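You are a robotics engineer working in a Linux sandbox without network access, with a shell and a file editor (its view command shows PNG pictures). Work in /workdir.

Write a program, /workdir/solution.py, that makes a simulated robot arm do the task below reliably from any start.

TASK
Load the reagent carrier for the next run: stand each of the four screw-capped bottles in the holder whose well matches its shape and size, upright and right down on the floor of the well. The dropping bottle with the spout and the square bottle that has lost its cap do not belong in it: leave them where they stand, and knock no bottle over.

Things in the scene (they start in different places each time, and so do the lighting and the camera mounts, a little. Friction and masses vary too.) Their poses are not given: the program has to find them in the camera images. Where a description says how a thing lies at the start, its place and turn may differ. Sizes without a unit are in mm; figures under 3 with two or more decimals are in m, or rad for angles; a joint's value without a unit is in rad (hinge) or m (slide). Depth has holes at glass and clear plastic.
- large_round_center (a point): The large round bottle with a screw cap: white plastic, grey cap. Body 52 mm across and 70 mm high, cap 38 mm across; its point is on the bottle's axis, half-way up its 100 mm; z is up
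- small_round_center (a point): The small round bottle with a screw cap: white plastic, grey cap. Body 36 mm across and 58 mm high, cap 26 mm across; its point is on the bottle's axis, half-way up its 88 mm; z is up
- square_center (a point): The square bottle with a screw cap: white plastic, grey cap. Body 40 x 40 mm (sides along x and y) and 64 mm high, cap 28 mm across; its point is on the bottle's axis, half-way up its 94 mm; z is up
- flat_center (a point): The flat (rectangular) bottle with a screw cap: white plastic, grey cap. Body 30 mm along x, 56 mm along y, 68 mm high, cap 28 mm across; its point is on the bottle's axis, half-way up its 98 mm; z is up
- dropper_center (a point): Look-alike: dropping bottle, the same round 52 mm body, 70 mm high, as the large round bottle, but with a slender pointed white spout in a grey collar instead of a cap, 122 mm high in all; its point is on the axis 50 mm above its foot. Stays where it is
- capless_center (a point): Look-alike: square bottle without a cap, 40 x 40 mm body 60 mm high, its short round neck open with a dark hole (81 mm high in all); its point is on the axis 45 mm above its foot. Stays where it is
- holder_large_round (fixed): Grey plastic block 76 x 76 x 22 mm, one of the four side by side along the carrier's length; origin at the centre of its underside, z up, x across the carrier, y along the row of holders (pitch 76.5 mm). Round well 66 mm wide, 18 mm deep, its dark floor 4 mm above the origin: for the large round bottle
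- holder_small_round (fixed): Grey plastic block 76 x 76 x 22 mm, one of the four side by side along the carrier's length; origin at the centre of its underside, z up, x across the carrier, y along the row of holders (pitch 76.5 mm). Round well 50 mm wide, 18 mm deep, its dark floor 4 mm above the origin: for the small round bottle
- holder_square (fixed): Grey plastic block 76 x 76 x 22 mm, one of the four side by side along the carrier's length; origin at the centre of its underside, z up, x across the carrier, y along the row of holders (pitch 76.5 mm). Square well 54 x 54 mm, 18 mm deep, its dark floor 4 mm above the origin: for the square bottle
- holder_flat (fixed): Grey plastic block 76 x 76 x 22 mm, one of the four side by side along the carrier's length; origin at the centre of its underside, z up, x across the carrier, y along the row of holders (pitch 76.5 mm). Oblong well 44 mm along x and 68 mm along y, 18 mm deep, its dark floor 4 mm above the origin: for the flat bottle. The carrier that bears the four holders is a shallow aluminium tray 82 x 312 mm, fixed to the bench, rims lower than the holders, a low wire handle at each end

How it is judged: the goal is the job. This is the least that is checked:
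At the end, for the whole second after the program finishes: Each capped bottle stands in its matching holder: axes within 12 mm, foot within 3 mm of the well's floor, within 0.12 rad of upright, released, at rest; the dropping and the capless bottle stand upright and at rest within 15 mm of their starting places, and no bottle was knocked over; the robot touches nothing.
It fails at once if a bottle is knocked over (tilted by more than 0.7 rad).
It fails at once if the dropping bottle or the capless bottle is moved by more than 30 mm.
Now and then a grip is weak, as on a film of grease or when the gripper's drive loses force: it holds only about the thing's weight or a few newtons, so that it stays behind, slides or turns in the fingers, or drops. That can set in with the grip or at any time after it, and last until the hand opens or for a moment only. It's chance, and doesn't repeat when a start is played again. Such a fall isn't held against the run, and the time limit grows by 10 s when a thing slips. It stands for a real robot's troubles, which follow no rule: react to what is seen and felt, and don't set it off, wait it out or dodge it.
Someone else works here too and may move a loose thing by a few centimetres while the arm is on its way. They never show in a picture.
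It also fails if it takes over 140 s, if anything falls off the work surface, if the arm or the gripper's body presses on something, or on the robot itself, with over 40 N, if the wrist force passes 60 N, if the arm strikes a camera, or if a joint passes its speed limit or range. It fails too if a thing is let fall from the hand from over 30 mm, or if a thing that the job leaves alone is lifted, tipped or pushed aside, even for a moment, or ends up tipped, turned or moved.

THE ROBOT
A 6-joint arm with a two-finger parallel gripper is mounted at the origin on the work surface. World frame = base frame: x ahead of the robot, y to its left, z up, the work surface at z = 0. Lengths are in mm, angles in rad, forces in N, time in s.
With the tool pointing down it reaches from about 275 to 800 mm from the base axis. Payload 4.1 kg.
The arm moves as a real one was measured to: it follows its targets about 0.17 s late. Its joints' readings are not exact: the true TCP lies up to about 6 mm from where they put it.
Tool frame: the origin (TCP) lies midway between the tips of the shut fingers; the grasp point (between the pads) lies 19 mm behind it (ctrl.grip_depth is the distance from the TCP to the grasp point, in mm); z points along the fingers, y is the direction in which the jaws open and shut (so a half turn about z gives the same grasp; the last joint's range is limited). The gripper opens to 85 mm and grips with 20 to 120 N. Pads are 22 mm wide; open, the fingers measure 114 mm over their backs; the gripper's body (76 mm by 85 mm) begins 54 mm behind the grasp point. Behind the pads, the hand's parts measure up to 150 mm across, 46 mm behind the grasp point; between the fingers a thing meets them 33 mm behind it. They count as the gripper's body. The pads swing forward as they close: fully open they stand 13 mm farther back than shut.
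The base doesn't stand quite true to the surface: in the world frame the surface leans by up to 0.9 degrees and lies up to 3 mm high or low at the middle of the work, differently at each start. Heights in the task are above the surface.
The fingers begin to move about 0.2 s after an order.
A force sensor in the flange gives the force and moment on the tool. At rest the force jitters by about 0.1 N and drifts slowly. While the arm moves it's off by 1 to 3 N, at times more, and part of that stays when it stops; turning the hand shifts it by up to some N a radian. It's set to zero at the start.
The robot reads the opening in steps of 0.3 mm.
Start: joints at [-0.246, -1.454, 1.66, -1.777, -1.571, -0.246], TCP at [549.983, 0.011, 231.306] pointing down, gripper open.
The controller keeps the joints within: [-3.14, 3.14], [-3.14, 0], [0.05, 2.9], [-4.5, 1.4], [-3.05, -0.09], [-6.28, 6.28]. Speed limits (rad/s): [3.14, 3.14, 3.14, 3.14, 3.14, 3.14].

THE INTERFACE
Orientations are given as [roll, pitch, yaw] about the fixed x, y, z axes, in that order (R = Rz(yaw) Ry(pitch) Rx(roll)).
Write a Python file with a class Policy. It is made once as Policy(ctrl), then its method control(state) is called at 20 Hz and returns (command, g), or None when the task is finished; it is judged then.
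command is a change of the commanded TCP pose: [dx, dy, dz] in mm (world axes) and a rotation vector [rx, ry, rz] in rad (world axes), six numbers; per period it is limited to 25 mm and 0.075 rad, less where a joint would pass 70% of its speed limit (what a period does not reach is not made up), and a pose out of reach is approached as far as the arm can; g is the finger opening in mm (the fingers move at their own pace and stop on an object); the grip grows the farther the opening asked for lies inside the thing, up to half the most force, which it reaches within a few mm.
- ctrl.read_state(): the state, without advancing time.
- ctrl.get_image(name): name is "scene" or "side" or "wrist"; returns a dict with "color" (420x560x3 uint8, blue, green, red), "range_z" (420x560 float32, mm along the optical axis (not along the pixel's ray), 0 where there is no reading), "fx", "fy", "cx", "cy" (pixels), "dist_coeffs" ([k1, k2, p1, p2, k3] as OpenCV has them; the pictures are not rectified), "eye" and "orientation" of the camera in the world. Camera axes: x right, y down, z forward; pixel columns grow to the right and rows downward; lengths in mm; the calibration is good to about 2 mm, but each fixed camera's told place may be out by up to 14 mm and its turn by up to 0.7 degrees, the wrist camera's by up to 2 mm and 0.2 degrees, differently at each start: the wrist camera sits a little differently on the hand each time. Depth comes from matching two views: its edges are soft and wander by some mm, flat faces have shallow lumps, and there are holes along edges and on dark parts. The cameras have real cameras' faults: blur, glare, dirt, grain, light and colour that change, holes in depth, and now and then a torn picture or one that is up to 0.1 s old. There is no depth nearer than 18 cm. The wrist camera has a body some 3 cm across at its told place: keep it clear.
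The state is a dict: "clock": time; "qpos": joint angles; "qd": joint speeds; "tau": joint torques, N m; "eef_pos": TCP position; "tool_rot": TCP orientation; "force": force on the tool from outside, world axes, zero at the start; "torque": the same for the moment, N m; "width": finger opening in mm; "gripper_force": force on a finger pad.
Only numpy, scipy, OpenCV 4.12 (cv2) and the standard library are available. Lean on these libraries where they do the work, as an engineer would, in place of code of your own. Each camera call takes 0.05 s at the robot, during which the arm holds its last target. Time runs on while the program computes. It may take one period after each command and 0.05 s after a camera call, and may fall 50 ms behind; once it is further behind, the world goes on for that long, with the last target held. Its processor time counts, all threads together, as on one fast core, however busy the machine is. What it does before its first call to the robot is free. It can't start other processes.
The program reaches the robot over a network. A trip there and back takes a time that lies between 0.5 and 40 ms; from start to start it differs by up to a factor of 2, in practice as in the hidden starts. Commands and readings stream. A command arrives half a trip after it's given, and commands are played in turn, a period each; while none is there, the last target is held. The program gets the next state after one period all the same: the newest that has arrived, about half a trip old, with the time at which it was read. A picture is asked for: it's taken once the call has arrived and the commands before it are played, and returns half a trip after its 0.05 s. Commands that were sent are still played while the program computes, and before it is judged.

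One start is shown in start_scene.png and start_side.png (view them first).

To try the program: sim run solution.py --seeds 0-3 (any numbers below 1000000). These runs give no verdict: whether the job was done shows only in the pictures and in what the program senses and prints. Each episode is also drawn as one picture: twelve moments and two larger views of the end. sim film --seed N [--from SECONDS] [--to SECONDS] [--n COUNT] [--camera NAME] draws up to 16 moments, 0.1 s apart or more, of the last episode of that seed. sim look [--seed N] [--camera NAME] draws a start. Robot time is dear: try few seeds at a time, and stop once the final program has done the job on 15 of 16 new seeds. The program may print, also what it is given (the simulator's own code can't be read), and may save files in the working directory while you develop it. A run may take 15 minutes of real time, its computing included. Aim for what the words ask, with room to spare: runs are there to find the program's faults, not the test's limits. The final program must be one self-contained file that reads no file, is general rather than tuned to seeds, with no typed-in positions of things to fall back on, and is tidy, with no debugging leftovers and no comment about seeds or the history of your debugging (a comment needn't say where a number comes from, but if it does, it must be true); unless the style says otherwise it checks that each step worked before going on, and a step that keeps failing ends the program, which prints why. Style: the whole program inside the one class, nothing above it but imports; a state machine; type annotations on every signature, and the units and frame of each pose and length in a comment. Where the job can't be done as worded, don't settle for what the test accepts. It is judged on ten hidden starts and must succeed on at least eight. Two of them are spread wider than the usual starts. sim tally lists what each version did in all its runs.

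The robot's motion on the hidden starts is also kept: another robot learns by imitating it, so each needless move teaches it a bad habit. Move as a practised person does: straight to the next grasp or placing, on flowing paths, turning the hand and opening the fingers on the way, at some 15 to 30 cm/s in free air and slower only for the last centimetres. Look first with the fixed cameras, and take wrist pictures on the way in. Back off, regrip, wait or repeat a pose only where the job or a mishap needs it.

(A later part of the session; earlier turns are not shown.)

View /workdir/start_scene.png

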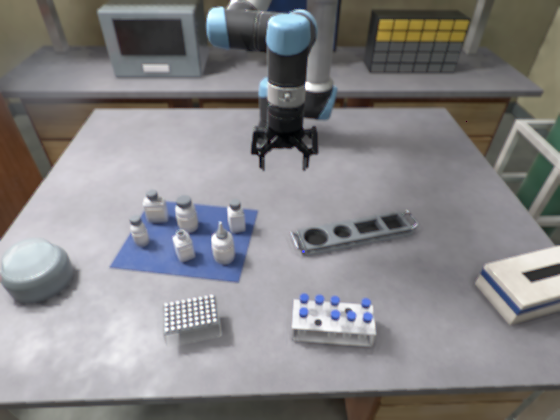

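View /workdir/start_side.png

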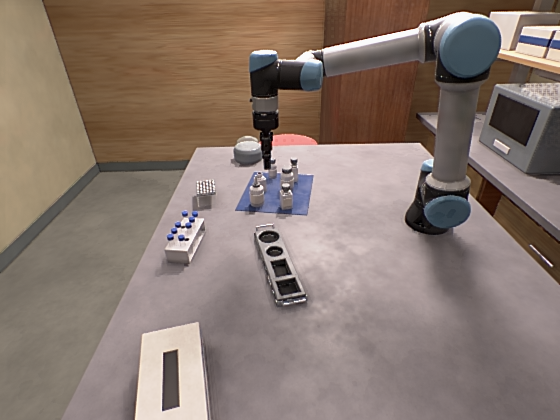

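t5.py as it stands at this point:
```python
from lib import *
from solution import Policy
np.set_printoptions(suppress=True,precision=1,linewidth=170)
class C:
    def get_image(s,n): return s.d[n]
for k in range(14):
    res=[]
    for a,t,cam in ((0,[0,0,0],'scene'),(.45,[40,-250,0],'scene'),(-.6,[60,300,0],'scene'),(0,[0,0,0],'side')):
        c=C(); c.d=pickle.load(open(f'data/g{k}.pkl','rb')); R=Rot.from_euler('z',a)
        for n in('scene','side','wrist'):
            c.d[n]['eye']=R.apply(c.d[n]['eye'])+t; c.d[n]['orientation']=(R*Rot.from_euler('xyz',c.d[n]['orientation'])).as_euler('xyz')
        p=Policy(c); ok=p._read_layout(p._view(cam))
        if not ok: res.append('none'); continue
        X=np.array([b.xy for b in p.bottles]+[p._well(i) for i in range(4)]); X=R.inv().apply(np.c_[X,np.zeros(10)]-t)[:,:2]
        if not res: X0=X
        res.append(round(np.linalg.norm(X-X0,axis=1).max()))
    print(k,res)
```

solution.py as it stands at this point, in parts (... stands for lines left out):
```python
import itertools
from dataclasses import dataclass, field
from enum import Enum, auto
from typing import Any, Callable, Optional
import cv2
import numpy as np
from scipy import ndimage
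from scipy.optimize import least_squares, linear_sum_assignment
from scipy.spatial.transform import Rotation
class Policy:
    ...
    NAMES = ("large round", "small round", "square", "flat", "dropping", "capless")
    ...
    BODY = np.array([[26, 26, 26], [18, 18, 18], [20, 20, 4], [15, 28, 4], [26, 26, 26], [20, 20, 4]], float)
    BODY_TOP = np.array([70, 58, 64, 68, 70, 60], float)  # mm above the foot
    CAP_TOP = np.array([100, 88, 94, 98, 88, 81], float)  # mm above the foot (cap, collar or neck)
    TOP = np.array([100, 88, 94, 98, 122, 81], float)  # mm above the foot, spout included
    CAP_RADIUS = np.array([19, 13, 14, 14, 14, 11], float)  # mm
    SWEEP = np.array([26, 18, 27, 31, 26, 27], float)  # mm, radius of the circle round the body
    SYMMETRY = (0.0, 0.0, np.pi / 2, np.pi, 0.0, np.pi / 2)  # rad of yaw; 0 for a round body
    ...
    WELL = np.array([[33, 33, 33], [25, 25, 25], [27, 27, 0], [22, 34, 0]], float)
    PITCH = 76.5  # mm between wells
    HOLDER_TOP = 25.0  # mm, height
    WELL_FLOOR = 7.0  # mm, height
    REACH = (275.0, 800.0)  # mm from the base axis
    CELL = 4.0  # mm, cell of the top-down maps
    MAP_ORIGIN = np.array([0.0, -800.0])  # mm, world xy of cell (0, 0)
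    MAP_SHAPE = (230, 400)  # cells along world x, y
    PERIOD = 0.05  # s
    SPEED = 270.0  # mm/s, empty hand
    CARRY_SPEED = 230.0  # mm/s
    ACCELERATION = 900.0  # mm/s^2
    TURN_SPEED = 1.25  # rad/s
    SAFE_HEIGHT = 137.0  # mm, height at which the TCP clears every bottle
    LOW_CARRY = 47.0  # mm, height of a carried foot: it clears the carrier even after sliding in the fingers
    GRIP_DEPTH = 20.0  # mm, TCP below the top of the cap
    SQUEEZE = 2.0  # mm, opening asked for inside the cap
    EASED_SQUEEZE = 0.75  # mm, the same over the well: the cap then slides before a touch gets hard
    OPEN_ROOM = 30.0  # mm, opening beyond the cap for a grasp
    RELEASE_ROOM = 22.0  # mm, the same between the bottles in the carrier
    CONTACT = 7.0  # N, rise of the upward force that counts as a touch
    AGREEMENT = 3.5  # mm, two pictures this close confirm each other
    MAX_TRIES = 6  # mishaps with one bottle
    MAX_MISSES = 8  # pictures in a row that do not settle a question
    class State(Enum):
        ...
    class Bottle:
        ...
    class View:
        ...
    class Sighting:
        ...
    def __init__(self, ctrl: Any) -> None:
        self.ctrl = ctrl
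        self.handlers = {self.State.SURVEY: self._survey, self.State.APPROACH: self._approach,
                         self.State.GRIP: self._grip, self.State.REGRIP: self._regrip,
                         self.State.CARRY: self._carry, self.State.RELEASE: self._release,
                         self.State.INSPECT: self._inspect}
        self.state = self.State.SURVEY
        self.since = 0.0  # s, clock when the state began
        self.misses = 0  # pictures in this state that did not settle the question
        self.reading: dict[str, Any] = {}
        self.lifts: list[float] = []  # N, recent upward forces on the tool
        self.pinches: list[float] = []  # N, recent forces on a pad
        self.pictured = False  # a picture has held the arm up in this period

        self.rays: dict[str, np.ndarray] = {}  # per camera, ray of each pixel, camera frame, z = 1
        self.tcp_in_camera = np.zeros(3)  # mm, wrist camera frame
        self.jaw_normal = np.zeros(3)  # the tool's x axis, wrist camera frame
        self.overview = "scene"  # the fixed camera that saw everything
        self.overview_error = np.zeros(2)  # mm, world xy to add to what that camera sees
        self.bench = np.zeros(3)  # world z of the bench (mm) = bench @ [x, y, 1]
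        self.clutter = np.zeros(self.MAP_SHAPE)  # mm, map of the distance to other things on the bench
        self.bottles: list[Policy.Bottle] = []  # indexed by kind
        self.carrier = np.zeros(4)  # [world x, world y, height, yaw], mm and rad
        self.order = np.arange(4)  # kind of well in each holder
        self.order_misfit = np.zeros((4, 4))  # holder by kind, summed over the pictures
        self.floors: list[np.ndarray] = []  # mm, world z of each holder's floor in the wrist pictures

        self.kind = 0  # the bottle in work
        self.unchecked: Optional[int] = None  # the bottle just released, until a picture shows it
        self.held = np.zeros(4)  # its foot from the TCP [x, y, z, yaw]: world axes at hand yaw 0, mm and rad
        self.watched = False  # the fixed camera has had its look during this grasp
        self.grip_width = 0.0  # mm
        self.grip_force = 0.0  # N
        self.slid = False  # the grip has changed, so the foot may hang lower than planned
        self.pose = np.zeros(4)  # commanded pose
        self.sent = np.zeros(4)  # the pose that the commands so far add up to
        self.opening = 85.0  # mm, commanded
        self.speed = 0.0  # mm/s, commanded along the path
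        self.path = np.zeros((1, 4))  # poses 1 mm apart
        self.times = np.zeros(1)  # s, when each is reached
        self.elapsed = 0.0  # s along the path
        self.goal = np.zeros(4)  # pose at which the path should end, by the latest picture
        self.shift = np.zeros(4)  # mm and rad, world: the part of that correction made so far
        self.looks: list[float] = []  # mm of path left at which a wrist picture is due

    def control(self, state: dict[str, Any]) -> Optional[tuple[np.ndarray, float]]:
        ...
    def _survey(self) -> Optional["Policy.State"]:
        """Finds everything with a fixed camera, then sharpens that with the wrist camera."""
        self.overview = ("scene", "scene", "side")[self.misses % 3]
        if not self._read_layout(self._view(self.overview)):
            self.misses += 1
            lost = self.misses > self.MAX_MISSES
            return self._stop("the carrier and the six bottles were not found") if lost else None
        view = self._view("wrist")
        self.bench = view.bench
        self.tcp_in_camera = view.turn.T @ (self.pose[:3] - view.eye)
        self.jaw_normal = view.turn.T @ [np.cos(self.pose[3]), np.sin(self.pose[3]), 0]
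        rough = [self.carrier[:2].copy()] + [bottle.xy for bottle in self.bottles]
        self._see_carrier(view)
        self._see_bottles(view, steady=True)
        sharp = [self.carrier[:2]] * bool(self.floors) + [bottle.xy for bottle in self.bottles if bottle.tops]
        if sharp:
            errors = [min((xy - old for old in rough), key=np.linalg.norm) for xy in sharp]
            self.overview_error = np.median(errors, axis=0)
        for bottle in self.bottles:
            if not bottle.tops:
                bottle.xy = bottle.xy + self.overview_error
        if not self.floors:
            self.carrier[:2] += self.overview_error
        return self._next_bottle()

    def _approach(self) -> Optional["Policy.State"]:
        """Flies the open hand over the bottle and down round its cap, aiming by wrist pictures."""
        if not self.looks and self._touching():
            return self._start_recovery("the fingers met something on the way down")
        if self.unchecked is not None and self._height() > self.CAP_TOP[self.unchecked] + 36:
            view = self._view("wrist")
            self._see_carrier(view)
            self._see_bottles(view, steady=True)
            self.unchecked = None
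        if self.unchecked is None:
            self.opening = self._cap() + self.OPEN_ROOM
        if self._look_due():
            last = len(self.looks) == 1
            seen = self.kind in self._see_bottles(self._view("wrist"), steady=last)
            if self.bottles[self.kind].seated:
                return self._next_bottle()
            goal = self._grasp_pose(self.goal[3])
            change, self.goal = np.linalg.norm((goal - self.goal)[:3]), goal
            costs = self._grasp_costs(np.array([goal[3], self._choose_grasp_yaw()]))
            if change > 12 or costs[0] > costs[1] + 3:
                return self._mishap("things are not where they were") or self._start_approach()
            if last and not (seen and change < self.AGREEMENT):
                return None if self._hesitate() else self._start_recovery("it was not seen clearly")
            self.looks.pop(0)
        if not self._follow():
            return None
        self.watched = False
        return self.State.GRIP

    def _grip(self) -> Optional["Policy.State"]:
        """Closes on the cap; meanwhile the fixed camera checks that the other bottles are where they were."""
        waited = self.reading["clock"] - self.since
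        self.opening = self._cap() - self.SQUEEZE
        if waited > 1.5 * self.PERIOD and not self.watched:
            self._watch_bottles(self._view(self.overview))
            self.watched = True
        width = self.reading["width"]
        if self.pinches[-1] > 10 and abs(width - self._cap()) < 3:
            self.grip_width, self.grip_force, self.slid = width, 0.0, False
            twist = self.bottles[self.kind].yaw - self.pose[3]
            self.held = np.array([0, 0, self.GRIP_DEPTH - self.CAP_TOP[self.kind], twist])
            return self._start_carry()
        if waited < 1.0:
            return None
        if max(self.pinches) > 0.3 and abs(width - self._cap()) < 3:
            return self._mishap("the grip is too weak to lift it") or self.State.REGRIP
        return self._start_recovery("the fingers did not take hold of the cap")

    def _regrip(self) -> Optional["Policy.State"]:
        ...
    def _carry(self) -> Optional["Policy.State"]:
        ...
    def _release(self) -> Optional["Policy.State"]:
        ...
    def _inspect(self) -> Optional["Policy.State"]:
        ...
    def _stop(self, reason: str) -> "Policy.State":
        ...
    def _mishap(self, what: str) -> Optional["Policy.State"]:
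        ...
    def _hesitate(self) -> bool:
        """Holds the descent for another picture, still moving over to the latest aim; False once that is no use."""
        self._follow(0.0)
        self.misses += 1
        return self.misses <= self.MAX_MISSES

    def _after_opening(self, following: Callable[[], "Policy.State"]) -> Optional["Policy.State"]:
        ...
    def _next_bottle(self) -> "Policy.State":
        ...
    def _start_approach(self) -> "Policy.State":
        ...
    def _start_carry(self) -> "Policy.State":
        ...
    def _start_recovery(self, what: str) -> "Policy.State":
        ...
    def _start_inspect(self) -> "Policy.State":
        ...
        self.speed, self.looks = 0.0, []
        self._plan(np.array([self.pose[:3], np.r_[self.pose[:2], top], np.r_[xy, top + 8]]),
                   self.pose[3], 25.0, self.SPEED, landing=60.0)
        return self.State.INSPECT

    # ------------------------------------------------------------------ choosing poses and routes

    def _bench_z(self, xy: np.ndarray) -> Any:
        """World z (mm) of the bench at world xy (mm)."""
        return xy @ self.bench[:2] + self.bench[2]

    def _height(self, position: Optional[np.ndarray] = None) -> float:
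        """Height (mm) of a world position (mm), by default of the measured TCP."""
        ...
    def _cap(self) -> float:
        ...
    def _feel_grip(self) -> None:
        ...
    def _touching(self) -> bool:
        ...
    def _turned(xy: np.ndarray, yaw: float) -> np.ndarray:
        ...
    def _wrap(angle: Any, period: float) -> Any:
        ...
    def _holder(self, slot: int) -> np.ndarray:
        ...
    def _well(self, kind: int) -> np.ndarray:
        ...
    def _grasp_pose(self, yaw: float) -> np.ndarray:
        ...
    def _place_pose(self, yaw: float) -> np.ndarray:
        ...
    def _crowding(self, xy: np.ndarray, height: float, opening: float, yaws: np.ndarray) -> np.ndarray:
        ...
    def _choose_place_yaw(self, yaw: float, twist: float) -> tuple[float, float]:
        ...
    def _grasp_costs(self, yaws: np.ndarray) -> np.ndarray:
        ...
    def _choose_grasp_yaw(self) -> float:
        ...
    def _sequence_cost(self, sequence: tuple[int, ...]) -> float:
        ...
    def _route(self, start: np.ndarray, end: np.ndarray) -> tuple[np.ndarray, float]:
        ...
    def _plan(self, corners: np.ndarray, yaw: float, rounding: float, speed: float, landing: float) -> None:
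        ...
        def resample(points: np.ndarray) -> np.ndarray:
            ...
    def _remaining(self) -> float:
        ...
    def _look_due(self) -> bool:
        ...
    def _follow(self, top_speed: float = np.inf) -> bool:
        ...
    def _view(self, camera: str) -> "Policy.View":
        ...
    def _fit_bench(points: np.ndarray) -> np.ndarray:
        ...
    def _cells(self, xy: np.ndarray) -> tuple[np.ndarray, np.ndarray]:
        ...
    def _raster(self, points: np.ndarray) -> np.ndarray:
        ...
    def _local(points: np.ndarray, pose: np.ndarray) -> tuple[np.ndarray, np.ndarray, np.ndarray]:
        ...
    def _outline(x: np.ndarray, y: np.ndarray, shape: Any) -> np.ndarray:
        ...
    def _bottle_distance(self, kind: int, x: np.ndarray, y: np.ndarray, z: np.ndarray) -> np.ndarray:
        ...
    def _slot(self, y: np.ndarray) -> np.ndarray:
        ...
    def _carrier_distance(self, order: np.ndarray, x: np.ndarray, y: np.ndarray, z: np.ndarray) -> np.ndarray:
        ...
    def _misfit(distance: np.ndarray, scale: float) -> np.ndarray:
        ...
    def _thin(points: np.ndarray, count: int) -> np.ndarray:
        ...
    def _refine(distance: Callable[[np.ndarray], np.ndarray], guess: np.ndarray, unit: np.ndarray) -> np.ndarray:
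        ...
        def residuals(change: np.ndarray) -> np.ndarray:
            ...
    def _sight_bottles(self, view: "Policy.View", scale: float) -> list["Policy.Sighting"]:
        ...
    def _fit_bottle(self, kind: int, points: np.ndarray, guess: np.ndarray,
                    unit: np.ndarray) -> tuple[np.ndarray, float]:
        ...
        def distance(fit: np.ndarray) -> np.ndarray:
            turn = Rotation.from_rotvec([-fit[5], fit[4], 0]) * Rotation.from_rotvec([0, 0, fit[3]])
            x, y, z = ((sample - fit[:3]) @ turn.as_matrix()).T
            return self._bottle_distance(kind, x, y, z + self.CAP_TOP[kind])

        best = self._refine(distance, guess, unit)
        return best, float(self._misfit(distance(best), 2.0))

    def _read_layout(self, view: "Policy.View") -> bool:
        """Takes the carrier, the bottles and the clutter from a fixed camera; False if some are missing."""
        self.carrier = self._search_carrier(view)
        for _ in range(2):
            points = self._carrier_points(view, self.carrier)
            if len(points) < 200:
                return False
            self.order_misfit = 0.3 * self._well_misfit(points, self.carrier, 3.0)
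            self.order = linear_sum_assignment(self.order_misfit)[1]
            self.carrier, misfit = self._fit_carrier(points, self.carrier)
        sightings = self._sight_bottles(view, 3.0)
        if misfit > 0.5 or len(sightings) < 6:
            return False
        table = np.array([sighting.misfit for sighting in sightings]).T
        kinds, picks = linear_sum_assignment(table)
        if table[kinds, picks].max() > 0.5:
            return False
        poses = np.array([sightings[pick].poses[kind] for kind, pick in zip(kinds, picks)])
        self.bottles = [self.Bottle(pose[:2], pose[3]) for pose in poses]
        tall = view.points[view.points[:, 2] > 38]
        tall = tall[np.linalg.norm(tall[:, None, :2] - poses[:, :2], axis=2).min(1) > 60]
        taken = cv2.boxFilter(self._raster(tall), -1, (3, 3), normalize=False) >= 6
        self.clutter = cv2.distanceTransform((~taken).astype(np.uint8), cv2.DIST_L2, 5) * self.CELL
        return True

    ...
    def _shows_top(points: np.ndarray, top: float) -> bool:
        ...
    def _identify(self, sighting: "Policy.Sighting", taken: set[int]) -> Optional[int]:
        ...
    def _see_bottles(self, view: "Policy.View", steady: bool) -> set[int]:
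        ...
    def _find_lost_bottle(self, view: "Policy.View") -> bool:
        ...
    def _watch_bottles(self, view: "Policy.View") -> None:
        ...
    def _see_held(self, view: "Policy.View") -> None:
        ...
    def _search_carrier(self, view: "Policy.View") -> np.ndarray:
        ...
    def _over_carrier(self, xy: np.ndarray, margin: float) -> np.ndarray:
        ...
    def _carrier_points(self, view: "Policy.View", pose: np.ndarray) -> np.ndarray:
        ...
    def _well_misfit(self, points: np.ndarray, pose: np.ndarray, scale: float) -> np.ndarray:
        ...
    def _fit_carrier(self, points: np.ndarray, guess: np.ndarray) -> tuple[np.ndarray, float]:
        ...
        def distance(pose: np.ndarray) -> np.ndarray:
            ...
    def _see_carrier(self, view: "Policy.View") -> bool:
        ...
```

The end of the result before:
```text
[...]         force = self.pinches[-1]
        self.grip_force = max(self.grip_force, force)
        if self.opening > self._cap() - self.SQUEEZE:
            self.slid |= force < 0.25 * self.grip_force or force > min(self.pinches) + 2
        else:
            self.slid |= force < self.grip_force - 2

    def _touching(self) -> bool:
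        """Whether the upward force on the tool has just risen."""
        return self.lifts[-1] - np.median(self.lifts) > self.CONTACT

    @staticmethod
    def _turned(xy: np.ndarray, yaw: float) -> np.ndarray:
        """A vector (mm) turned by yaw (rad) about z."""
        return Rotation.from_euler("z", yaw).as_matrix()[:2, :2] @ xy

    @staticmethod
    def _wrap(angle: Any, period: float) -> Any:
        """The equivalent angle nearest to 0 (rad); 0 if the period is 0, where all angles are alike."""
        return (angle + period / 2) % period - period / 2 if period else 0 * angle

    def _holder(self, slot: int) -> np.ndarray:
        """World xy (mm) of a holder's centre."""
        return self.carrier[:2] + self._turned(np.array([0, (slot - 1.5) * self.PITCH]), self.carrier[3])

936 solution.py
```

```bash
cd /workdir; cat > p6.py <<'EOF'
s=open('solution.py').read()
def R(a,b):
    global s
    assert s.count(a)==1,a
    s=s.replace(a,b)
R('''        self.overview = "scene"  # the fixed camera that saw everything
        self.overview_error = np.zeros(2)  # mm, world xy to add to what that camera sees
''','''        self.overview_error = np.zeros(2)  # mm, world xy to add to what the scene camera sees
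''')
R('''with a fixed camera, then sharpens that with the wrist camera."""
        self.overview = ("scene", "scene", "side")[self.misses % 3]
        if not self._read_layout(self._view(self.overview)):
''','''with the fixed cameras, then sharpens that with the wrist camera."""
        if not self._read_layout(self._view("scene"), self._view("side") if self.misses else None):
''')
R("self._view(self.overview))","self._view(\"scene\"))")
R('''    def _read_layout(self, view: "Policy.View") -> bool:
        """Takes the carrier, the bottles and the clutter from a fixed camera; False if some are missing."""
''','''    def _read_layout(self, view: "Policy.View", extra: Optional["Policy.View"]) -> bool:
        """Takes the carrier, the bottles and the clutter from a fixed camera; False if some are missing.

        An extra view adds the bottles that are hidden in the first.
        """
''')
R('''        sightings = self._sight_bottles(view, 3.0)
        if misfit > 0.5''','''        sightings = [heap for heap in self._sight_bottles(view, 3.0) if heap.misfit.min() < 0.45]
        for heap in self._sight_bottles(extra, 3.0) if extra else []:
            if all(np.linalg.norm(heap.poses[0, :2] - other.poses[0, :2]) > 60 for other in sightings):
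                sightings.append(heap)
        if misfit > 0.5''')
R("table[kinds, picks].max() > 0.5:","table[kinds, picks].max() > 0.6:")
R('''            self._see_bottles(view, steady=True)
            self.unchecked = None
''','''            if self.unchecked not in self._see_bottles(view, steady=True):
                self.bottles[self.unchecked].seated = False  # the hand will come back to it
            self.unchecked = None
''')
R("        return self.misses <= self.MAX_MISSES\n","        return self.misses <= self.MAX_MISSES // 2\n")
R("  # its foot from the TCP [x, y, z, yaw]: world axes at hand yaw 0, mm and rad","  # the held foot from the TCP, [x, y, z, yaw] at hand yaw 0, mm and rad")
R("    def _bench_z(self, xy: np.ndarray) -> Any:","    def _bench_z(self, xy: np.ndarray) -> np.ndarray:")
open('solution.py','w').write(s)
EOF
python3 p6.py; sed -i "s/ok=p._read_layout(p._view(cam))/v=p._view('scene'); v.points=v.points[np.linalg.norm(v.points[:,:2]-X0[k%6],axis=1)>50] if cam=='side' else v.points; ok=p._read_layout(v,p._view('side') if cam=='side' else None)/" t5.py; OMP_NUM_THREADS=1 python3 t5.py; sed -n '420,$p' solution.py
```

```text
0 [0, 1, 1, 3]
1 [0, 1, 1, 'none']
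2 [0, 1, 1, 23]
3 [0, 1, 2, 8]
4 [0, 2, 1, 10]
5 [0, 1, 'none', 11]
6 [0, 1, 1, 14]
7 [0, 2, 1, 23]
8 [0, 1, 1, 13]
9 [0, 1, 1, 17]
10 [0, 1, 1, 6]
11 [0, 1, 1, 26]
12 [0, 1, 1, 5]
13 [0, 1, 2, 12]
    def _well(self, kind: int) -> np.ndarray:
        """World xy (mm) of the well for a kind of bottle."""
        return self._holder(list(self.order).index(kind))

    def _grasp_pose(self, yaw: float) -> np.ndarray:
        """The pose that has the cap of the bottle in work between the pads; yaw in rad, world."""
        bottle = self.bottles[self.kind]
        top = np.median(bottle.tops[-3:]) if bottle.tops else self._bench_z(bottle.xy) + self.CAP_TOP[self.kind]
        return np.r_[bottle.xy - bottle.lean * self.GRIP_DEPTH / 2, top - self.GRIP_DEPTH, yaw]

    def _place_pose(self, yaw: float) -> np.ndarray:
        """The pose near the hand yaw given (rad, world) that stands the held bottle in its well."""
        yaw += self._wrap(self.carrier[3] - self.held[3] - yaw, self.SYMMETRY[self.kind])
        well = self._well(self.kind)
        floor = self._bench_z(well) + self.WELL_FLOOR
        if self.floors:
            floor = np.median(self.floors[-3:], axis=0)[list(self.order).index(self.kind)]
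        return np.r_[well - self._turned(self.held[:2], yaw), floor - self.held[2] + 0.3, yaw]

    def _crowding(self, xy: np.ndarray, height: float, opening: float, yaws: np.ndarray) -> np.ndarray:
        """Cost, like rad of turning, of fingers close to other bottles; TCP at world xy and height (mm)."""
        cost = np.zeros(len(yaws))
        for kind, other in enumerate(self.bottles):
            if kind != self.kind:
                rise = self.TOP[kind] + self.WELL_FLOOR * other.seated - height
                half = opening / 2 + np.interp(rise, [20, 45], [15, 33])  # the linkage bulges above the pads
                poses = np.c_[np.tile(np.r_[xy, 0], (len(yaws), 1)), yaws]
                x, y, _ = self._local(np.r_[other.xy, 0][None], poses)
                gap = self._outline(x, y, (18, half, 0))[:, 0] - self.CAP_RADIUS[kind]
                cost += (np.maximum(18 - gap, 0) / 6) ** 2
        return cost

    def _choose_place_yaw(self, yaw: float, twist: float) -> tuple[float, float]:
        """Hand yaw at the well and its cost, from the yaw at the grasp and the bottle's yaw in the hand (rad)."""
        period = self.SYMMETRY[self.kind]
        turns = np.arange(-12, 13) * np.pi / 18
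        if period:
            turns = self._wrap(self.carrier[3] - twist - yaw, period) + period * np.arange(-2, 3)
        height = self.WELL_FLOOR + self.CAP_TOP[self.kind] - self.GRIP_DEPTH
        cost = np.abs(turns) + 3 * np.maximum(np.abs(yaw + turns) - 1.7, 0)
        cost += self._crowding(self._well(self.kind), height, self._cap() + self.RELEASE_ROOM, yaw + turns)
        return yaw + turns[cost.argmin()], cost.min()

    def _grasp_costs(self, yaws: np.ndarray) -> np.ndarray:
        """Cost of grasping at each hand yaw (rad, world): turning, and lack of room for the fingers at both ends."""
        bottle = self.bottles[self.kind]
        cost = 0.9 * np.abs(yaws - self.pose[3]) + 3 * np.maximum(np.abs(yaws) - 1.7, 0)
        cost += self._crowding(bottle.xy, self.CAP_TOP[self.kind] - self.GRIP_DEPTH, self._cap() + self.OPEN_ROOM, yaws)
        cost += [self._choose_place_yaw(yaw, bottle.yaw - yaw)[1] for yaw in yaws]
        if np.linalg.norm(bottle.lean) > 0.1:  # jaws that close along the lean set the bottle upright
            cost += 30 * np.abs(np.cos(yaws) * bottle.lean[0] + np.sin(yaws) * bottle.lean[1])
        return cost

    def _choose_grasp_yaw(self) -> float:
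        """The best hand yaw (rad, world) for grasping the bottle in work."""
        yaws = self.pose[3] + np.arange(-12, 13) * np.pi / 18
        return yaws[self._grasp_costs(yaws).argmin()]

    def _sequence_cost(self, sequence: tuple[int, ...]) -> float:
        """Estimated travel (mm) to load the bottles in this order, detours included."""
        places = np.array([bottle.xy for bottle in self.bottles])
        hand, cost = self.pose[:2], 0.0
        for kind in sequence:
            start, well = places[kind].copy(), self._well(kind)
            line = np.linspace(start, well, 25)
            gaps = np.linalg.norm(line[:, None] - places, axis=2).min(0) - self.SWEEP - self.SWEEP[kind]
            cost += np.linalg.norm(start - hand) + 3 * np.maximum(20 - np.delete(gaps, kind), 0).sum()
            hand = places[kind] = well
        return cost

    def _route(self, start: np.ndarray, end: np.ndarray) -> tuple[np.ndarray, float]:
        """A smooth way for the held bottle (world xy, mm) and the height of its foot (mm) on it.

        Round the other bottles and low where there is room, as a bottle that slips then lands on
        its foot; straight over the top of them where there is none.
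        """
        span = np.linalg.norm(end - start)
        if span < 20:
            return np.array([start, end]), self.LOW_CARRY
        along = (end - start) / span
        bends = np.array(list(itertools.product((-160, -80, 0, 80, 160), (0, -30, 30, -60, 60, -100, 100, -150,
                                                                            150, -210, 210, -280, 280))))
        bends = bends @ np.array([along, [-along[1], along[0]]])
        t = np.linspace(0, 1, 41)[:, None]
        line = start + t * (end - start)
        first, second = 3 * t * (1 - t) ** 2 * bends[:, None], 3 * t * t * (1 - t) * bends[:, None]
        curves = (line + first[:, None] + second[None]).reshape(-1, len(t), 2).astype(np.float32)

        cells = self.MAP_ORIGIN + self.CELL * np.moveaxis(np.indices(self.MAP_SHAPE), 0, -1)
        gap = self.clutter - 10
        for kind, other in enumerate(self.bottles):
            if kind != self.kind:
                gap = np.minimum(gap, np.hypot(*np.moveaxis(cells - other.xy, -1, 0)) - self.SWEEP[kind])
        gap = gap - self.SWEEP[self.kind]
        wanted = np.full(self.MAP_SHAPE, 24.0)
        for place in (start, end):  # the ends may be tighter than the rest
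            away = np.hypot(*np.moveaxis(cells - place, -1, 0))
            wanted = np.minimum(wanted, gap[self._cells(place)] - 3 + 0.15 * away)
        reach = np.hypot(cells[..., 0], cells[..., 1])
        squeeze = np.maximum.reduce([wanted - gap, self.REACH[0] + 25 - reach, reach - self.REACH[1] + 10, 0 * gap])
        toll = 1 + 0.5 * squeeze + 0.5 * self._over_carrier(cells.reshape(-1, 2), 15).reshape(self.MAP_SHAPE)

        index = self._cells(curves)
        steps = np.diff(curves, axis=1)
        heading = np.arctan2(steps[..., 1], steps[..., 0])
        cost = (np.hypot(steps[..., 0], steps[..., 1]) * toll[index][:, 1:]).sum(1)
        cost += 300 * (self._wrap(np.diff(heading, axis=1), 2 * np.pi) ** 2).sum(1)
        cost[squeeze[index].max(1) > 8] = np.inf
        if cost.min() < 1.5 * span + 350:
            return curves[cost.argmin()].astype(float), self.LOW_CARRY
        return line, self.SAFE_HEIGHT + 10

    # ------------------------------------------------------------------ moving

    def _plan(self, corners: np.ndarray, yaw: float, rounding: float, speed: float, landing: float) -> None:
        """Lays a path through corners (world, mm), rounded over `rounding` mm, that ends at yaw (rad, world).

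        The hand turns while it travels sideways. Speed is the top speed, landing that at the end (mm/s).
        """
        def resample(points: np.ndarray) -> np.ndarray:
            run = np.r_[0, np.cumsum(np.linalg.norm(np.diff(points, axis=0), axis=1))]
            marks = np.linspace(0, run[-1], max(int(run[-1]), 4) + 1)
            return np.stack([np.interp(marks, run, axis) for axis in points.T], axis=1)

        width = int(rounding) | 1
        points = np.pad(resample(corners), ((width, width), (0, 0)), mode="reflect", reflect_type="odd")
        for _ in range(2):
            points = ndimage.uniform_filter1d(points, width, axis=0)
        points = resample(points[width:-width])
        steps = np.diff(points, axis=0)
        lengths = np.linalg.norm(steps, axis=1) + 1e-6
        sideways = np.r_[0, np.cumsum(np.linalg.norm(steps[:, :2], axis=1) + 1e-3)]
        share = sideways / sideways[-1]
        yaws = self.pose[3] + (yaw - self.pose[3]) * (share + share * share * (3 - 2 * share)) / 2

        curvature = np.linalg.norm(np.gradient(np.gradient(points, axis=0), axis=0), axis=1) / lengths.mean() ** 2
        left = lengths.sum() - np.r_[0, np.cumsum(lengths)]
        limit = np.minimum.reduce([np.full(len(points), speed), np.sqrt(1.5 * self.ACCELERATION / (curvature + 1e-6)),
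                                   self.TURN_SPEED * lengths.mean() / (np.abs(np.gradient(yaws)) + 1e-9),
                                   landing + 3.0 * left + np.maximum(left - 30, 0) * 3.0])
        limit[0] = min(limit[0], max(self.speed, 20.0))
        gain = 2 * self.ACCELERATION * (left[0] - left)  # squared speed gained from the start
        square = np.minimum(np.minimum.accumulate(limit ** 2 - gain) + gain,
                            np.minimum.accumulate((limit ** 2 + gain)[::-1])[::-1] - gain)
        speeds = np.sqrt(square)
        self.times = np.r_[0, np.cumsum(2 * lengths / (speeds[1:] + speeds[:-1]))]
        self.path = np.c_[points, yaws]
        self.goal, self.shift, self.elapsed = self.path[-1].copy(), np.zeros(4), 0.0

    def _remaining(self) -> float:
        """Path left to command (mm)."""
        return float(np.interp(self.elapsed, self.times, np.arange(len(self.times))[::-1]))

    def _look_due(self) -> bool:
        """Whether the path has reached the place of the next wrist picture."""
        return bool(self.looks) and self._remaining() <= self.looks[0]

    def _follow(self, top_speed: float = np.inf) -> bool:
        """Commands the next pose of the path (top speed in mm/s), easing in the latest correction; True at the end.

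        A picture holds the arm for a period; the steps before and after it each make up half of that.
        """
        marks = np.arange(len(self.times))
        farthest = np.interp(self.elapsed, self.times, marks) + top_speed * self.PERIOD
        latest = np.interp(farthest, marks, self.times)
        self.elapsed = min(self.elapsed + self.PERIOD * (1.5 if self.pictured else 1.0), latest)
        if self._look_due():
            self.elapsed = min(self.elapsed + self.PERIOD / 2, latest)
        error = self.goal - self.path[-1] - self.shift
        most = np.array([3.0, 3.0, 3.0, 0.01])
        self.shift += np.clip(0.6 * error, -most, most)
        pose = np.array([np.interp(self.elapsed, self.times, axis) for axis in self.path.T]) + self.shift
        self.speed = min(np.linalg.norm((pose - self.pose)[:3]) / self.PERIOD, self.SPEED)
        self.pose = pose
        return self.elapsed >= self.times[-1] and bool(np.all(np.abs(error) < 0.2 * most))

    # ------------------------------------------------------------------ depth pictures

    def _view(self, camera: str) -> "Policy.View":
        """Takes a picture and returns its points near the bench, without the soft depth edges."""
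        image = self.ctrl.get_image(camera)
        depth, self.pictured = image["range_z"], True
        step = 2 if camera == "wrist" else 1
        if camera not in self.rays:
            rows, cols = np.mgrid[:depth.shape[0]:step, :depth.shape[1]:step]
            matrix = np.array([[image["fx"], 0, image["cx"]], [0, image["fy"], image["cy"]], [0, 0, 1]])
            pixels = np.stack([cols, rows], -1).reshape(-1, 1, 2).astype(np.float32)
            flat = cv2.undistortPoints(pixels, matrix, np.asarray(image["dist_coeffs"])).reshape(-1, 2)
            self.rays[camera] = np.c_[flat, np.ones(len(flat), np.float32)]
        kernel = np.ones((3, 3), np.uint8)
        spread = cv2.dilate(depth, kernel) - cv2.erode(np.where(depth > 0, depth, np.float32(1e5)), kernel)
        valid = ((depth > 0) & (depth < 1700) & (spread < 0.045 * depth))[::step, ::step].ravel()
        turn, eye = Rotation.from_euler("xyz", image["orientation"]).as_matrix(), np.asarray(image["eye"])
        points = (self.rays[camera][valid] * depth[::step, ::step].ravel()[valid, None]) @ turn.T + eye
        reach = np.hypot(points[:, 0], points[:, 1])
        points = points[(points[:, 0] > 0) & (reach > 200) & (reach < 900) & (np.abs(points[:, 1]) < 790)
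                        & (np.abs(points[:, 2] - 70) < 120)]
        bench = self._fit_bench(points[::11])
        points[:, 2] -= points[:, :2] @ bench[:2] + bench[2]
        return self.View(points[points[:, 2] > 4], bench, eye, turn)

    @staticmethod
    def _fit_bench(points: np.ndarray) -> np.ndarray:
        """The plane under world points (mm), as coefficients of [x, y, 1]."""
        basis = np.c_[points[:, :2], np.ones(len(points))]
        plane = np.array([0.0, 0.0, np.percentile(points[:, 2], 35) if len(points) else 0.0])
        for band in (12.0, 7.0, 4.0, 3.0, 2.5):
            near = np.abs(points[:, 2] - basis @ plane) < band
            if near.sum() > 50:
                plane = np.linalg.lstsq(basis[near], points[near, 2], rcond=None)[0]
        return plane

    def _cells(self, xy: np.ndarray) -> tuple[np.ndarray, np.ndarray]:
        """Map indices of world positions (mm)."""
        index = np.clip(np.rint((xy - self.MAP_ORIGIN) / self.CELL), 0, np.array(self.MAP_SHAPE) - 1).astype(int)
        return index[..., 0], index[..., 1]

    def _raster(self, points: np.ndarray) -> np.ndarray:
        """Top-down map that counts the points (world xy, mm) in each cell."""
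        counts = np.zeros(self.MAP_SHAPE, np.float32)
        np.add.at(counts, self._cells(points[:, :2]), 1)
        return counts

    # ------------------------------------------------------------------ shape models

    @staticmethod
    def _local(points: np.ndarray, pose: np.ndarray) -> tuple[np.ndarray, np.ndarray, np.ndarray]:
        """Coordinates (mm) of points in the frame of a pose, or of each pose of a stack."""
        x, y, z, yaw = (pose[..., i, None] for i in range(4))
        dx, dy, cos, sin = points[:, 0] - x, points[:, 1] - y, np.cos(yaw), np.sin(yaw)
        return cos * dx + sin * dy, cos * dy - sin * dx, points[:, 2] - z

    @staticmethod
    def _outline(x: np.ndarray, y: np.ndarray, shape: Any) -> np.ndarray:
        """Signed distance (mm) to a centred rectangle: shape is half sizes and corner radius (mm)."""
        a, b = np.abs(x) - (shape[0] - shape[2]), np.abs(y) - (shape[1] - shape[2])
        outside = np.sqrt(np.maximum(a, 0) ** 2 + np.maximum(b, 0) ** 2)
        return outside + np.minimum(np.maximum(a, b), 0) - shape[2]

    def _bottle_distance(self, kind: int, x: np.ndarray, y: np.ndarray, z: np.ndarray) -> np.ndarray:
        """Signed distance (mm) to a bottle's skin; bottle frame, origin at the centre of the foot."""
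        wall = self._outline(x, y, self.BODY[kind].tolist()) + 0.8  # soft depth edges slim a bottle
< truncated lines 257-290 >
... np.ndarray:
        """Robust fit of parameters; unit is the change of each that weighs as much as a point 1 mm off."""
        def residuals(change: np.ndarray) -> np.ndarray:
            return np.r_[distance(guess + change * unit), change]

        fit = least_squares(residuals, np.zeros(len(guess)), loss="cauchy", f_scale=1.5, max_nfev=12,
                            ftol=1e-3, xtol=1e-3)
        return guess + fit.x * unit

    # ------------------------------------------------------------------ finding bottles

    def _sight_bottles(self, view: "Policy.View", scale: float) -> list["Policy.Sighting"]:
        """Finds the bottle-like heaps in a view and tries each kind on them; scale is the noise (mm)."""
        tall = view.points[(view.points[:, 2] > 34) & (view.points[:, 2] < 135)]
        density = cv2.GaussianBlur(self._raster(tall[tall[:, 2] > 60]), (0, 0), 3.0)
        peaks = (density == cv2.dilate(density, np.ones((15, 15), np.uint8))) & (density > 0.3)
        coarse = list(itertools.product(range(-12, 13, 4), repeat=2))
        fine = np.array(list(itertools.product((-1, 0, 1), (-1, 0, 1), (0,), (-0.04, 0, 0.04))))
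        sightings = []
        for centre in np.argwhere(peaks) * self.CELL + self.MAP_ORIGIN:
            if not self.REACH[0] < np.hypot(*centre) < self.REACH[1]:
                continue
            heap = tall[np.linalg.norm(tall[:, :2] - centre, axis=1) < 36]
            centre = np.median(heap[heap[:, 2] > np.percentile(heap[:, 2], 97) - 8, :2], axis=0)
            heap = tall[np.linalg.norm(tall[:, :2] - centre, axis=1) < 38]
            if len(heap) < 60:
                continue
            sample = self._thin(heap, 120).astype(np.float32)
            foot = self.WELL_FLOOR if self._over_carrier(centre[None], 0)[0] else 1.0
            poses, misfit = np.zeros((6, 4)), np.zeros(6)
            for kind, symmetry in enumerate(self.SYMMETRY):
                yaws = np.arange(0, symmetry, np.pi / 12) if symmetry else [0.0]
                trials = np.array([[centre[0] + dx, centre[1] + dy, foot, yaw] for yaw in yaws for dx, dy in coarse])
                for stride in (2.0, 1.5, 1.0, 0.0):
                    local = self._local(sample, trials.astype(np.float32))
                    scores = self._misfit(self._bottle_distance(kind, *local), scale + stride / 2)
                    poses[kind], misfit[kind] = trials[scores.argmin()], scores.min()
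                    trials = poses[kind] + fine * stride
            sightings.append(self.Sighting(heap, poses, misfit))
        return sightings

    def _fit_bottle(self, kind: int, points: np.ndarray, guess: np.ndarray,
                    unit: np.ndarray) -> tuple[np.ndarray, float]:
        """Fits [world x, world y, height of the cap's top (mm), yaw, lean to world x, to y (rad)], and the misfit."""
        sample = self._thin(points, 400)

        def distance(fit: np.ndarray) -> np.ndarray:
            turn = Rotation.from_rotvec([-fit[5], fit[4], 0]) * Rotation.from_rotvec([0, 0, fit[3]])
            x, y, z = ((sample - fit[:3]) @ turn.as_matrix()).T
            return self._bottle_distance(kind, x, y, z + self.CAP_TOP[kind])

        best = self._refine(distance, guess, unit)
        return best, float(self._misfit(distance(best), 2.0))

    def _read_layout(self, view: "Policy.View", extra: Optional["Policy.View"]) -> bool:
        """Takes the carrier, the bottles and the clutter from a fixed camera; False if some are missing.

        An extra view adds the bottles that are hidden in the first.
        """
        self.carrier = self._search_carrier(view)
        for _ in range(2):
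            points = self._carrier_points(view, self.carrier)
            if len(points) < 200:
                return False
            self.order_misfit = 0.3 * self._well_misfit(points, self.carrier, 3.0)
            self.order = linear_sum_assignment(self.order_misfit)[1]
            self.carrier, misfit = self._fit_carrier(points, self.carrier)
        sightings = [heap for heap in self._sight_bottles(view, 3.0) if heap.misfit.min() < 0.45]
        for heap in self._sight_bottles(extra, 3.0) if extra else []:
            if all(np.linalg.norm(heap.poses[0, :2] - other.poses[0, :2]) > 60 for other in sightings):
                sightings.append(heap)
        if misfit > 0.5 or len(sightings) < 6:
            return False
        table = np.array([sighting.misfit for sighting in sightings]).T
        kinds, picks = linear_sum_assignment(table)
        if table[kinds, picks].max() > 0.6:
            return False
        poses = np.array([sightings[pick].poses[kind] for kind, pick in zip(kinds, picks)])
        self.bottles = [self.Bottle(pose[:2], pose[3]) for pose in poses]
        tall = view.points[view.points[:, 2] > 38]
        tall = tall[np.linalg.norm(tall[:, None, :2] - poses[:, :2], axis=2).min(1) > 60]
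        taken = cv2.boxFilter(self._raster(tall), -1, (3, 3), normalize=False) >= 6
        self.clutter = cv2.distanceTransform((~taken).astype(np.uint8), cv2.DIST_L2, 5) * self.CELL
        return True

    @staticmethod
    def _shows_top(points: np.ndarray, top: float) -> bool:
        """Whether enough points [world x, world y, height] reach the height of a cap's top (mm)."""
        return bool(np.sum(points[:, 2] > top - 5) >= 20)

    def _identify(self, sighting: "Policy.Sighting", taken: set[int]) -> Optional[int]:
        """The kind in a wrist sighting: by its shape if that shows whole, else the kind expected there.

        Two bottles that the fixed camera mixed up trade labels; kinds in taken are settled already.
        """
        kind, runner_up = sighting.misfit.argsort()[:2]
        distances = [np.linalg.norm(bottle.xy - sighting.poses[kind, :2]) for bottle in self.bottles]
        known = int(np.argmin(distances))
        clear = (self._shows_top(sighting.points, sighting.poses[kind, 2] + self.CAP_TOP[kind])
                 and sighting.misfit[kind] < min(0.3, sighting.misfit[runner_up] - 0.12))
        if not clear or kind in taken or self.bottles[kind].seated:
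            return known if distances[known] < 60 else None
        if kind != known and distances[known] < 35:
            if known in taken or self.bottles[known].seated or sighting.misfit[known] < 0.35:
                return known
            self.bottles[kind], self.bottles[known] = self.bottles[known], self.bottles[kind]
            self.bottles[kind].tops, self.bottles[known].tops = [], []
        return int(kind)

    def _see_bottles(self, view: "Policy.View", steady: bool) -> set[int]:
        """Updates the bottles from a wrist view and returns the kinds that were measured.

        A picture may be a little old, so from a hand that is not steady only the bottle in work and
        those not yet seen from close by are taken.
        """
        measured = set()
        for sighting in sorted(self._sight_bottles(view, 2.0), key=lambda heap: heap.misfit.min()):
            kind = self._identify(sighting, measured)
            if kind is None or kind in measured:
                continue
            bottle = self.bottles[kind]
            wanted = kind in (self.kind, self.unchecked)
            if not wanted and (bottle.seated or (bottle.tops and not steady)):
                continue
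            guess = np.r_[sighting.poses[kind] + [0, 0, self.CAP_TOP[kind], 0], 0, 0]
            unit = np.array([4, 4, 4, 0.2, 0.02, 0.02])
            fit, misfit = self._fit_bottle(kind, sighting.points, guess, unit)
            if misfit > 0.25 and wanted:  # it may stand on top of a holder, or lean on the rim of a well
                guess[2] = np.percentile(sighting.points[:, 2], 92)
                guess[:2] = np.median(sighting.points[sighting.points[:, 2] > guess[2] - 5, :2], axis=0)
                fit, misfit = self._fit_bottle(kind, sighting.points, guess, unit * [1, 1, 1, 1, 3, 3])
            foot = fit[2] - self.CAP_TOP[kind]
            if misfit > 0.25 or not -6 < foot < 33 or not self._shows_top(sighting.points, fit[2]):
                continue
            bottle.xy, bottle.yaw, bottle.lean = fit[:2], fit[3], fit[4:]
            bottle.tops.append(fit[2] + view.bench @ [*fit[:2], 1])
            if kind < 4 and steady:
                bottle.seated = bool(np.linalg.norm(bottle.xy - self._well(kind)) < 11
                                     and foot < self.carrier[2] + self.WELL_FLOOR + 3
                                     and np.linalg.norm(bottle.lean) < 0.1)
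            measured.add(kind)
        return measured

    def _find_lost_bottle(self, view: "Policy.View") -> bool:
        """Looks in a fixed camera's view for the bottle in work, standing apart from the known ones."""
        others = np.array([bottle.xy for kind, bottle in enumerate(self.bottles) if kind != self.kind])
        for sighting in sorted(self._sight_bottles(view, 3.0), key=lambda heap: heap.misfit[self.kind]):
            xy = sighting.poses[self.kind, :2] + self.overview_error
            if sighting.misfit[self.kind] < 0.33 and np.linalg.norm(others - xy, axis=1).min() > 35:
                self.bottles[self.kind] = self.Bottle(xy, sighting.poses[self.kind, 3],
                                                      tries=self.bottles[self.kind].tries)
                self.unchecked = None
                return True
        return False

    def _watch_bottles(self, view: "Policy.View") -> None:
        """Takes over from a fixed camera's view the new place of any other bottle that has been moved."""
        for sighting in self._sight_bottles(view, 3.0):
            distances = [np.linalg.norm(pose[:2] + self.overview_error - bottle.xy)
                         for pose, bottle in zip(sighting.poses, self.bottles)]
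            kind = int(np.argmin(distances))
            bottle = self.bottles[kind]
            xy = sighting.poses[kind, :2] + self.overview_error
            clear = sighting.misfit[kind] < 0.3 and sighting.misfit.argmin() == kind
            if clear and not bottle.seated and 14 < distances[kind] < 70 and np.linalg.norm(xy - self.pose[:2]) > 85:
                bottle.xy, bottle.yaw = xy, sighting.poses[kind, 3]

    def _see_held(self, view: "Policy.View") -> None:
        """Updates how the held bottle sits in the hand from the part of its wall that a wrist view shows."""
        tcp, normal = view.eye + view.turn @ self.tcp_in_camera, view.turn @ self.jaw_normal
        yaw = np.arctan2(normal[1], normal[0])
        top = tcp[2] - view.bench @ [*tcp[:2], 1] + self.GRIP_DEPTH
        heights = view.points[:, 2] - top + self.CAP_TOP[self.kind]
        near = np.linalg.norm(view.points[:, :2] - tcp[:2], axis=1) < self.SWEEP[self.kind] + 12
        points = view.points[near & (heights > 8) & (heights < self.BODY_TOP[self.kind])]
        if len(points) < 40:
            return
        guess = np.r_[tcp[:2], top, yaw + self.held[3], 0, 0]
        fit, misfit = self._fit_bottle(self.kind, points, guess, np.array([0.7, 0.7, 0.01, 0.1, 0.01, 0.01]))
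        if misfit < 0.3:
            self.held[:2] = self._turned(fit[:2] - fit[4:] * (self.CAP_TOP[self.kind] - 20) - tcp[:2], -yaw)
            self.held[3] = fit[3] - yaw

    # ------------------------------------------------------------------ finding the carrier

    def _search_carrier(self, view: "Policy.View") -> np.ndarray:
        """Rough [world x, world y, 0, yaw] (mm, rad) of the long low block in a view."""
        heights = view.points[:, 2]
        low = self._raster(view.points[(heights > 12) & (heights < 31)]) > 0
        tall = self._raster(view.points[heights > 40]) > 0
        evidence = low.astype(np.float32) - cv2.dilate(tall.astype(np.float32), np.ones((3, 3), np.uint8))
        offsets = np.mgrid[-46:47, -46:47].reshape(2, -1).T * self.CELL
        best, best_score = np.zeros(4), -np.inf
        for yaw in np.arange(-np.pi / 2, np.pi / 2, np.pi / 36):
            x, y, _ = self._local(np.c_[offsets, np.zeros(len(offsets))], np.array([0, 0, 0, yaw]))
            inside = (np.abs(x) < 42) & (np.abs(y) < 176)
            beside = (np.abs(x) < 62) & (np.abs(y) < 176) & ~inside
            kernel = (inside - 0.5 * beside).reshape(93, 93).astype(np.float32)
            _, score, _, (col, row) = cv2.minMaxLoc(cv2.filter2D(evidence, -1, kernel))
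            if score > best_score:
                best, best_score = np.r_[np.array([row, col]) * self.CELL + self.MAP_ORIGIN, 0, yaw], score
        return best

    def _over_carrier(self, xy: np.ndarray, margin: float) -> np.ndarray:
        """Which world positions (mm) lie over the holders, or within margin (mm) of them."""
        x, y, _ = self._local(np.c_[xy, np.zeros(len(xy))], self.carrier)
        return self._outline(x, y, (38, 153, 0)) < margin

    def _carrier_points(self, view: "Policy.View", pose: np.ndarray) -> np.ndarray:
        """The view's points that may lie on a carrier at pose [world x, world y, height, yaw] (mm, rad)."""
        x, y, z = self._local(view.points, pose)
        points = view.points[(np.abs(x) < 55) & (np.abs(y) < 160) & (z < 31)]
        for bottle, sweep in zip(self.bottles, self.SWEEP):
            if bottle.seated:
                points = points[np.linalg.norm(points[:, :2] - bottle.xy, axis=1) > sweep + 3]
        return self._thin(points, 1200)

    def _well_misfit(self, points: np.ndarray, pose: np.ndarray, scale: float) -> np.ndarray:
        """Summed misfit of the points of each holder (rows) to each kind of well (columns)."""
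        local = self._local(points, pose)
        losses = [self._misfit(self._carrier_distance(np.full(4, kind), *local)[:, None], scale) for kind in range(4)]
        return np.array([np.bincount(self._slot(local[1]), loss, 4) for loss in losses]).T

    def _fit_carrier(self, points: np.ndarray, guess: np.ndarray) -> tuple[np.ndarray, float]:
        """Fits the carrier's [world x, world y, height, yaw] (mm, rad), and the misfit."""
        def distance(pose: np.ndarray) -> np.ndarray:
            return self._carrier_distance(self.order, *self._local(points, pose))

        best = self._refine(distance, guess, np.array([3, 3, 3, 0.02]))
        return best, float(self._misfit(distance(best), 2.0))

    def _see_carrier(self, view: "Policy.View") -> bool:
        """Updates the carrier and the order of its wells from a wrist view; False if it shows too little."""
        pose = self.carrier
        for _ in range(2):
            points = self._carrier_points(view, pose)
            if len(points) < 150:
                return False
            pose, misfit = self._fit_carrier(points, pose)
        if misfit > 0.3:
            return False
        self.carrier = pose
        self.order_misfit += self._well_misfit(points, pose, 2.0)
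        self.order = linear_sum_assignment(self.order_misfit)[1]
        holders = np.array([[*self._holder(slot), 1] for slot in range(4)])
        self.floors.append(holders @ view.bench + pose[2] + self.WELL_FLOOR)
        return True
```

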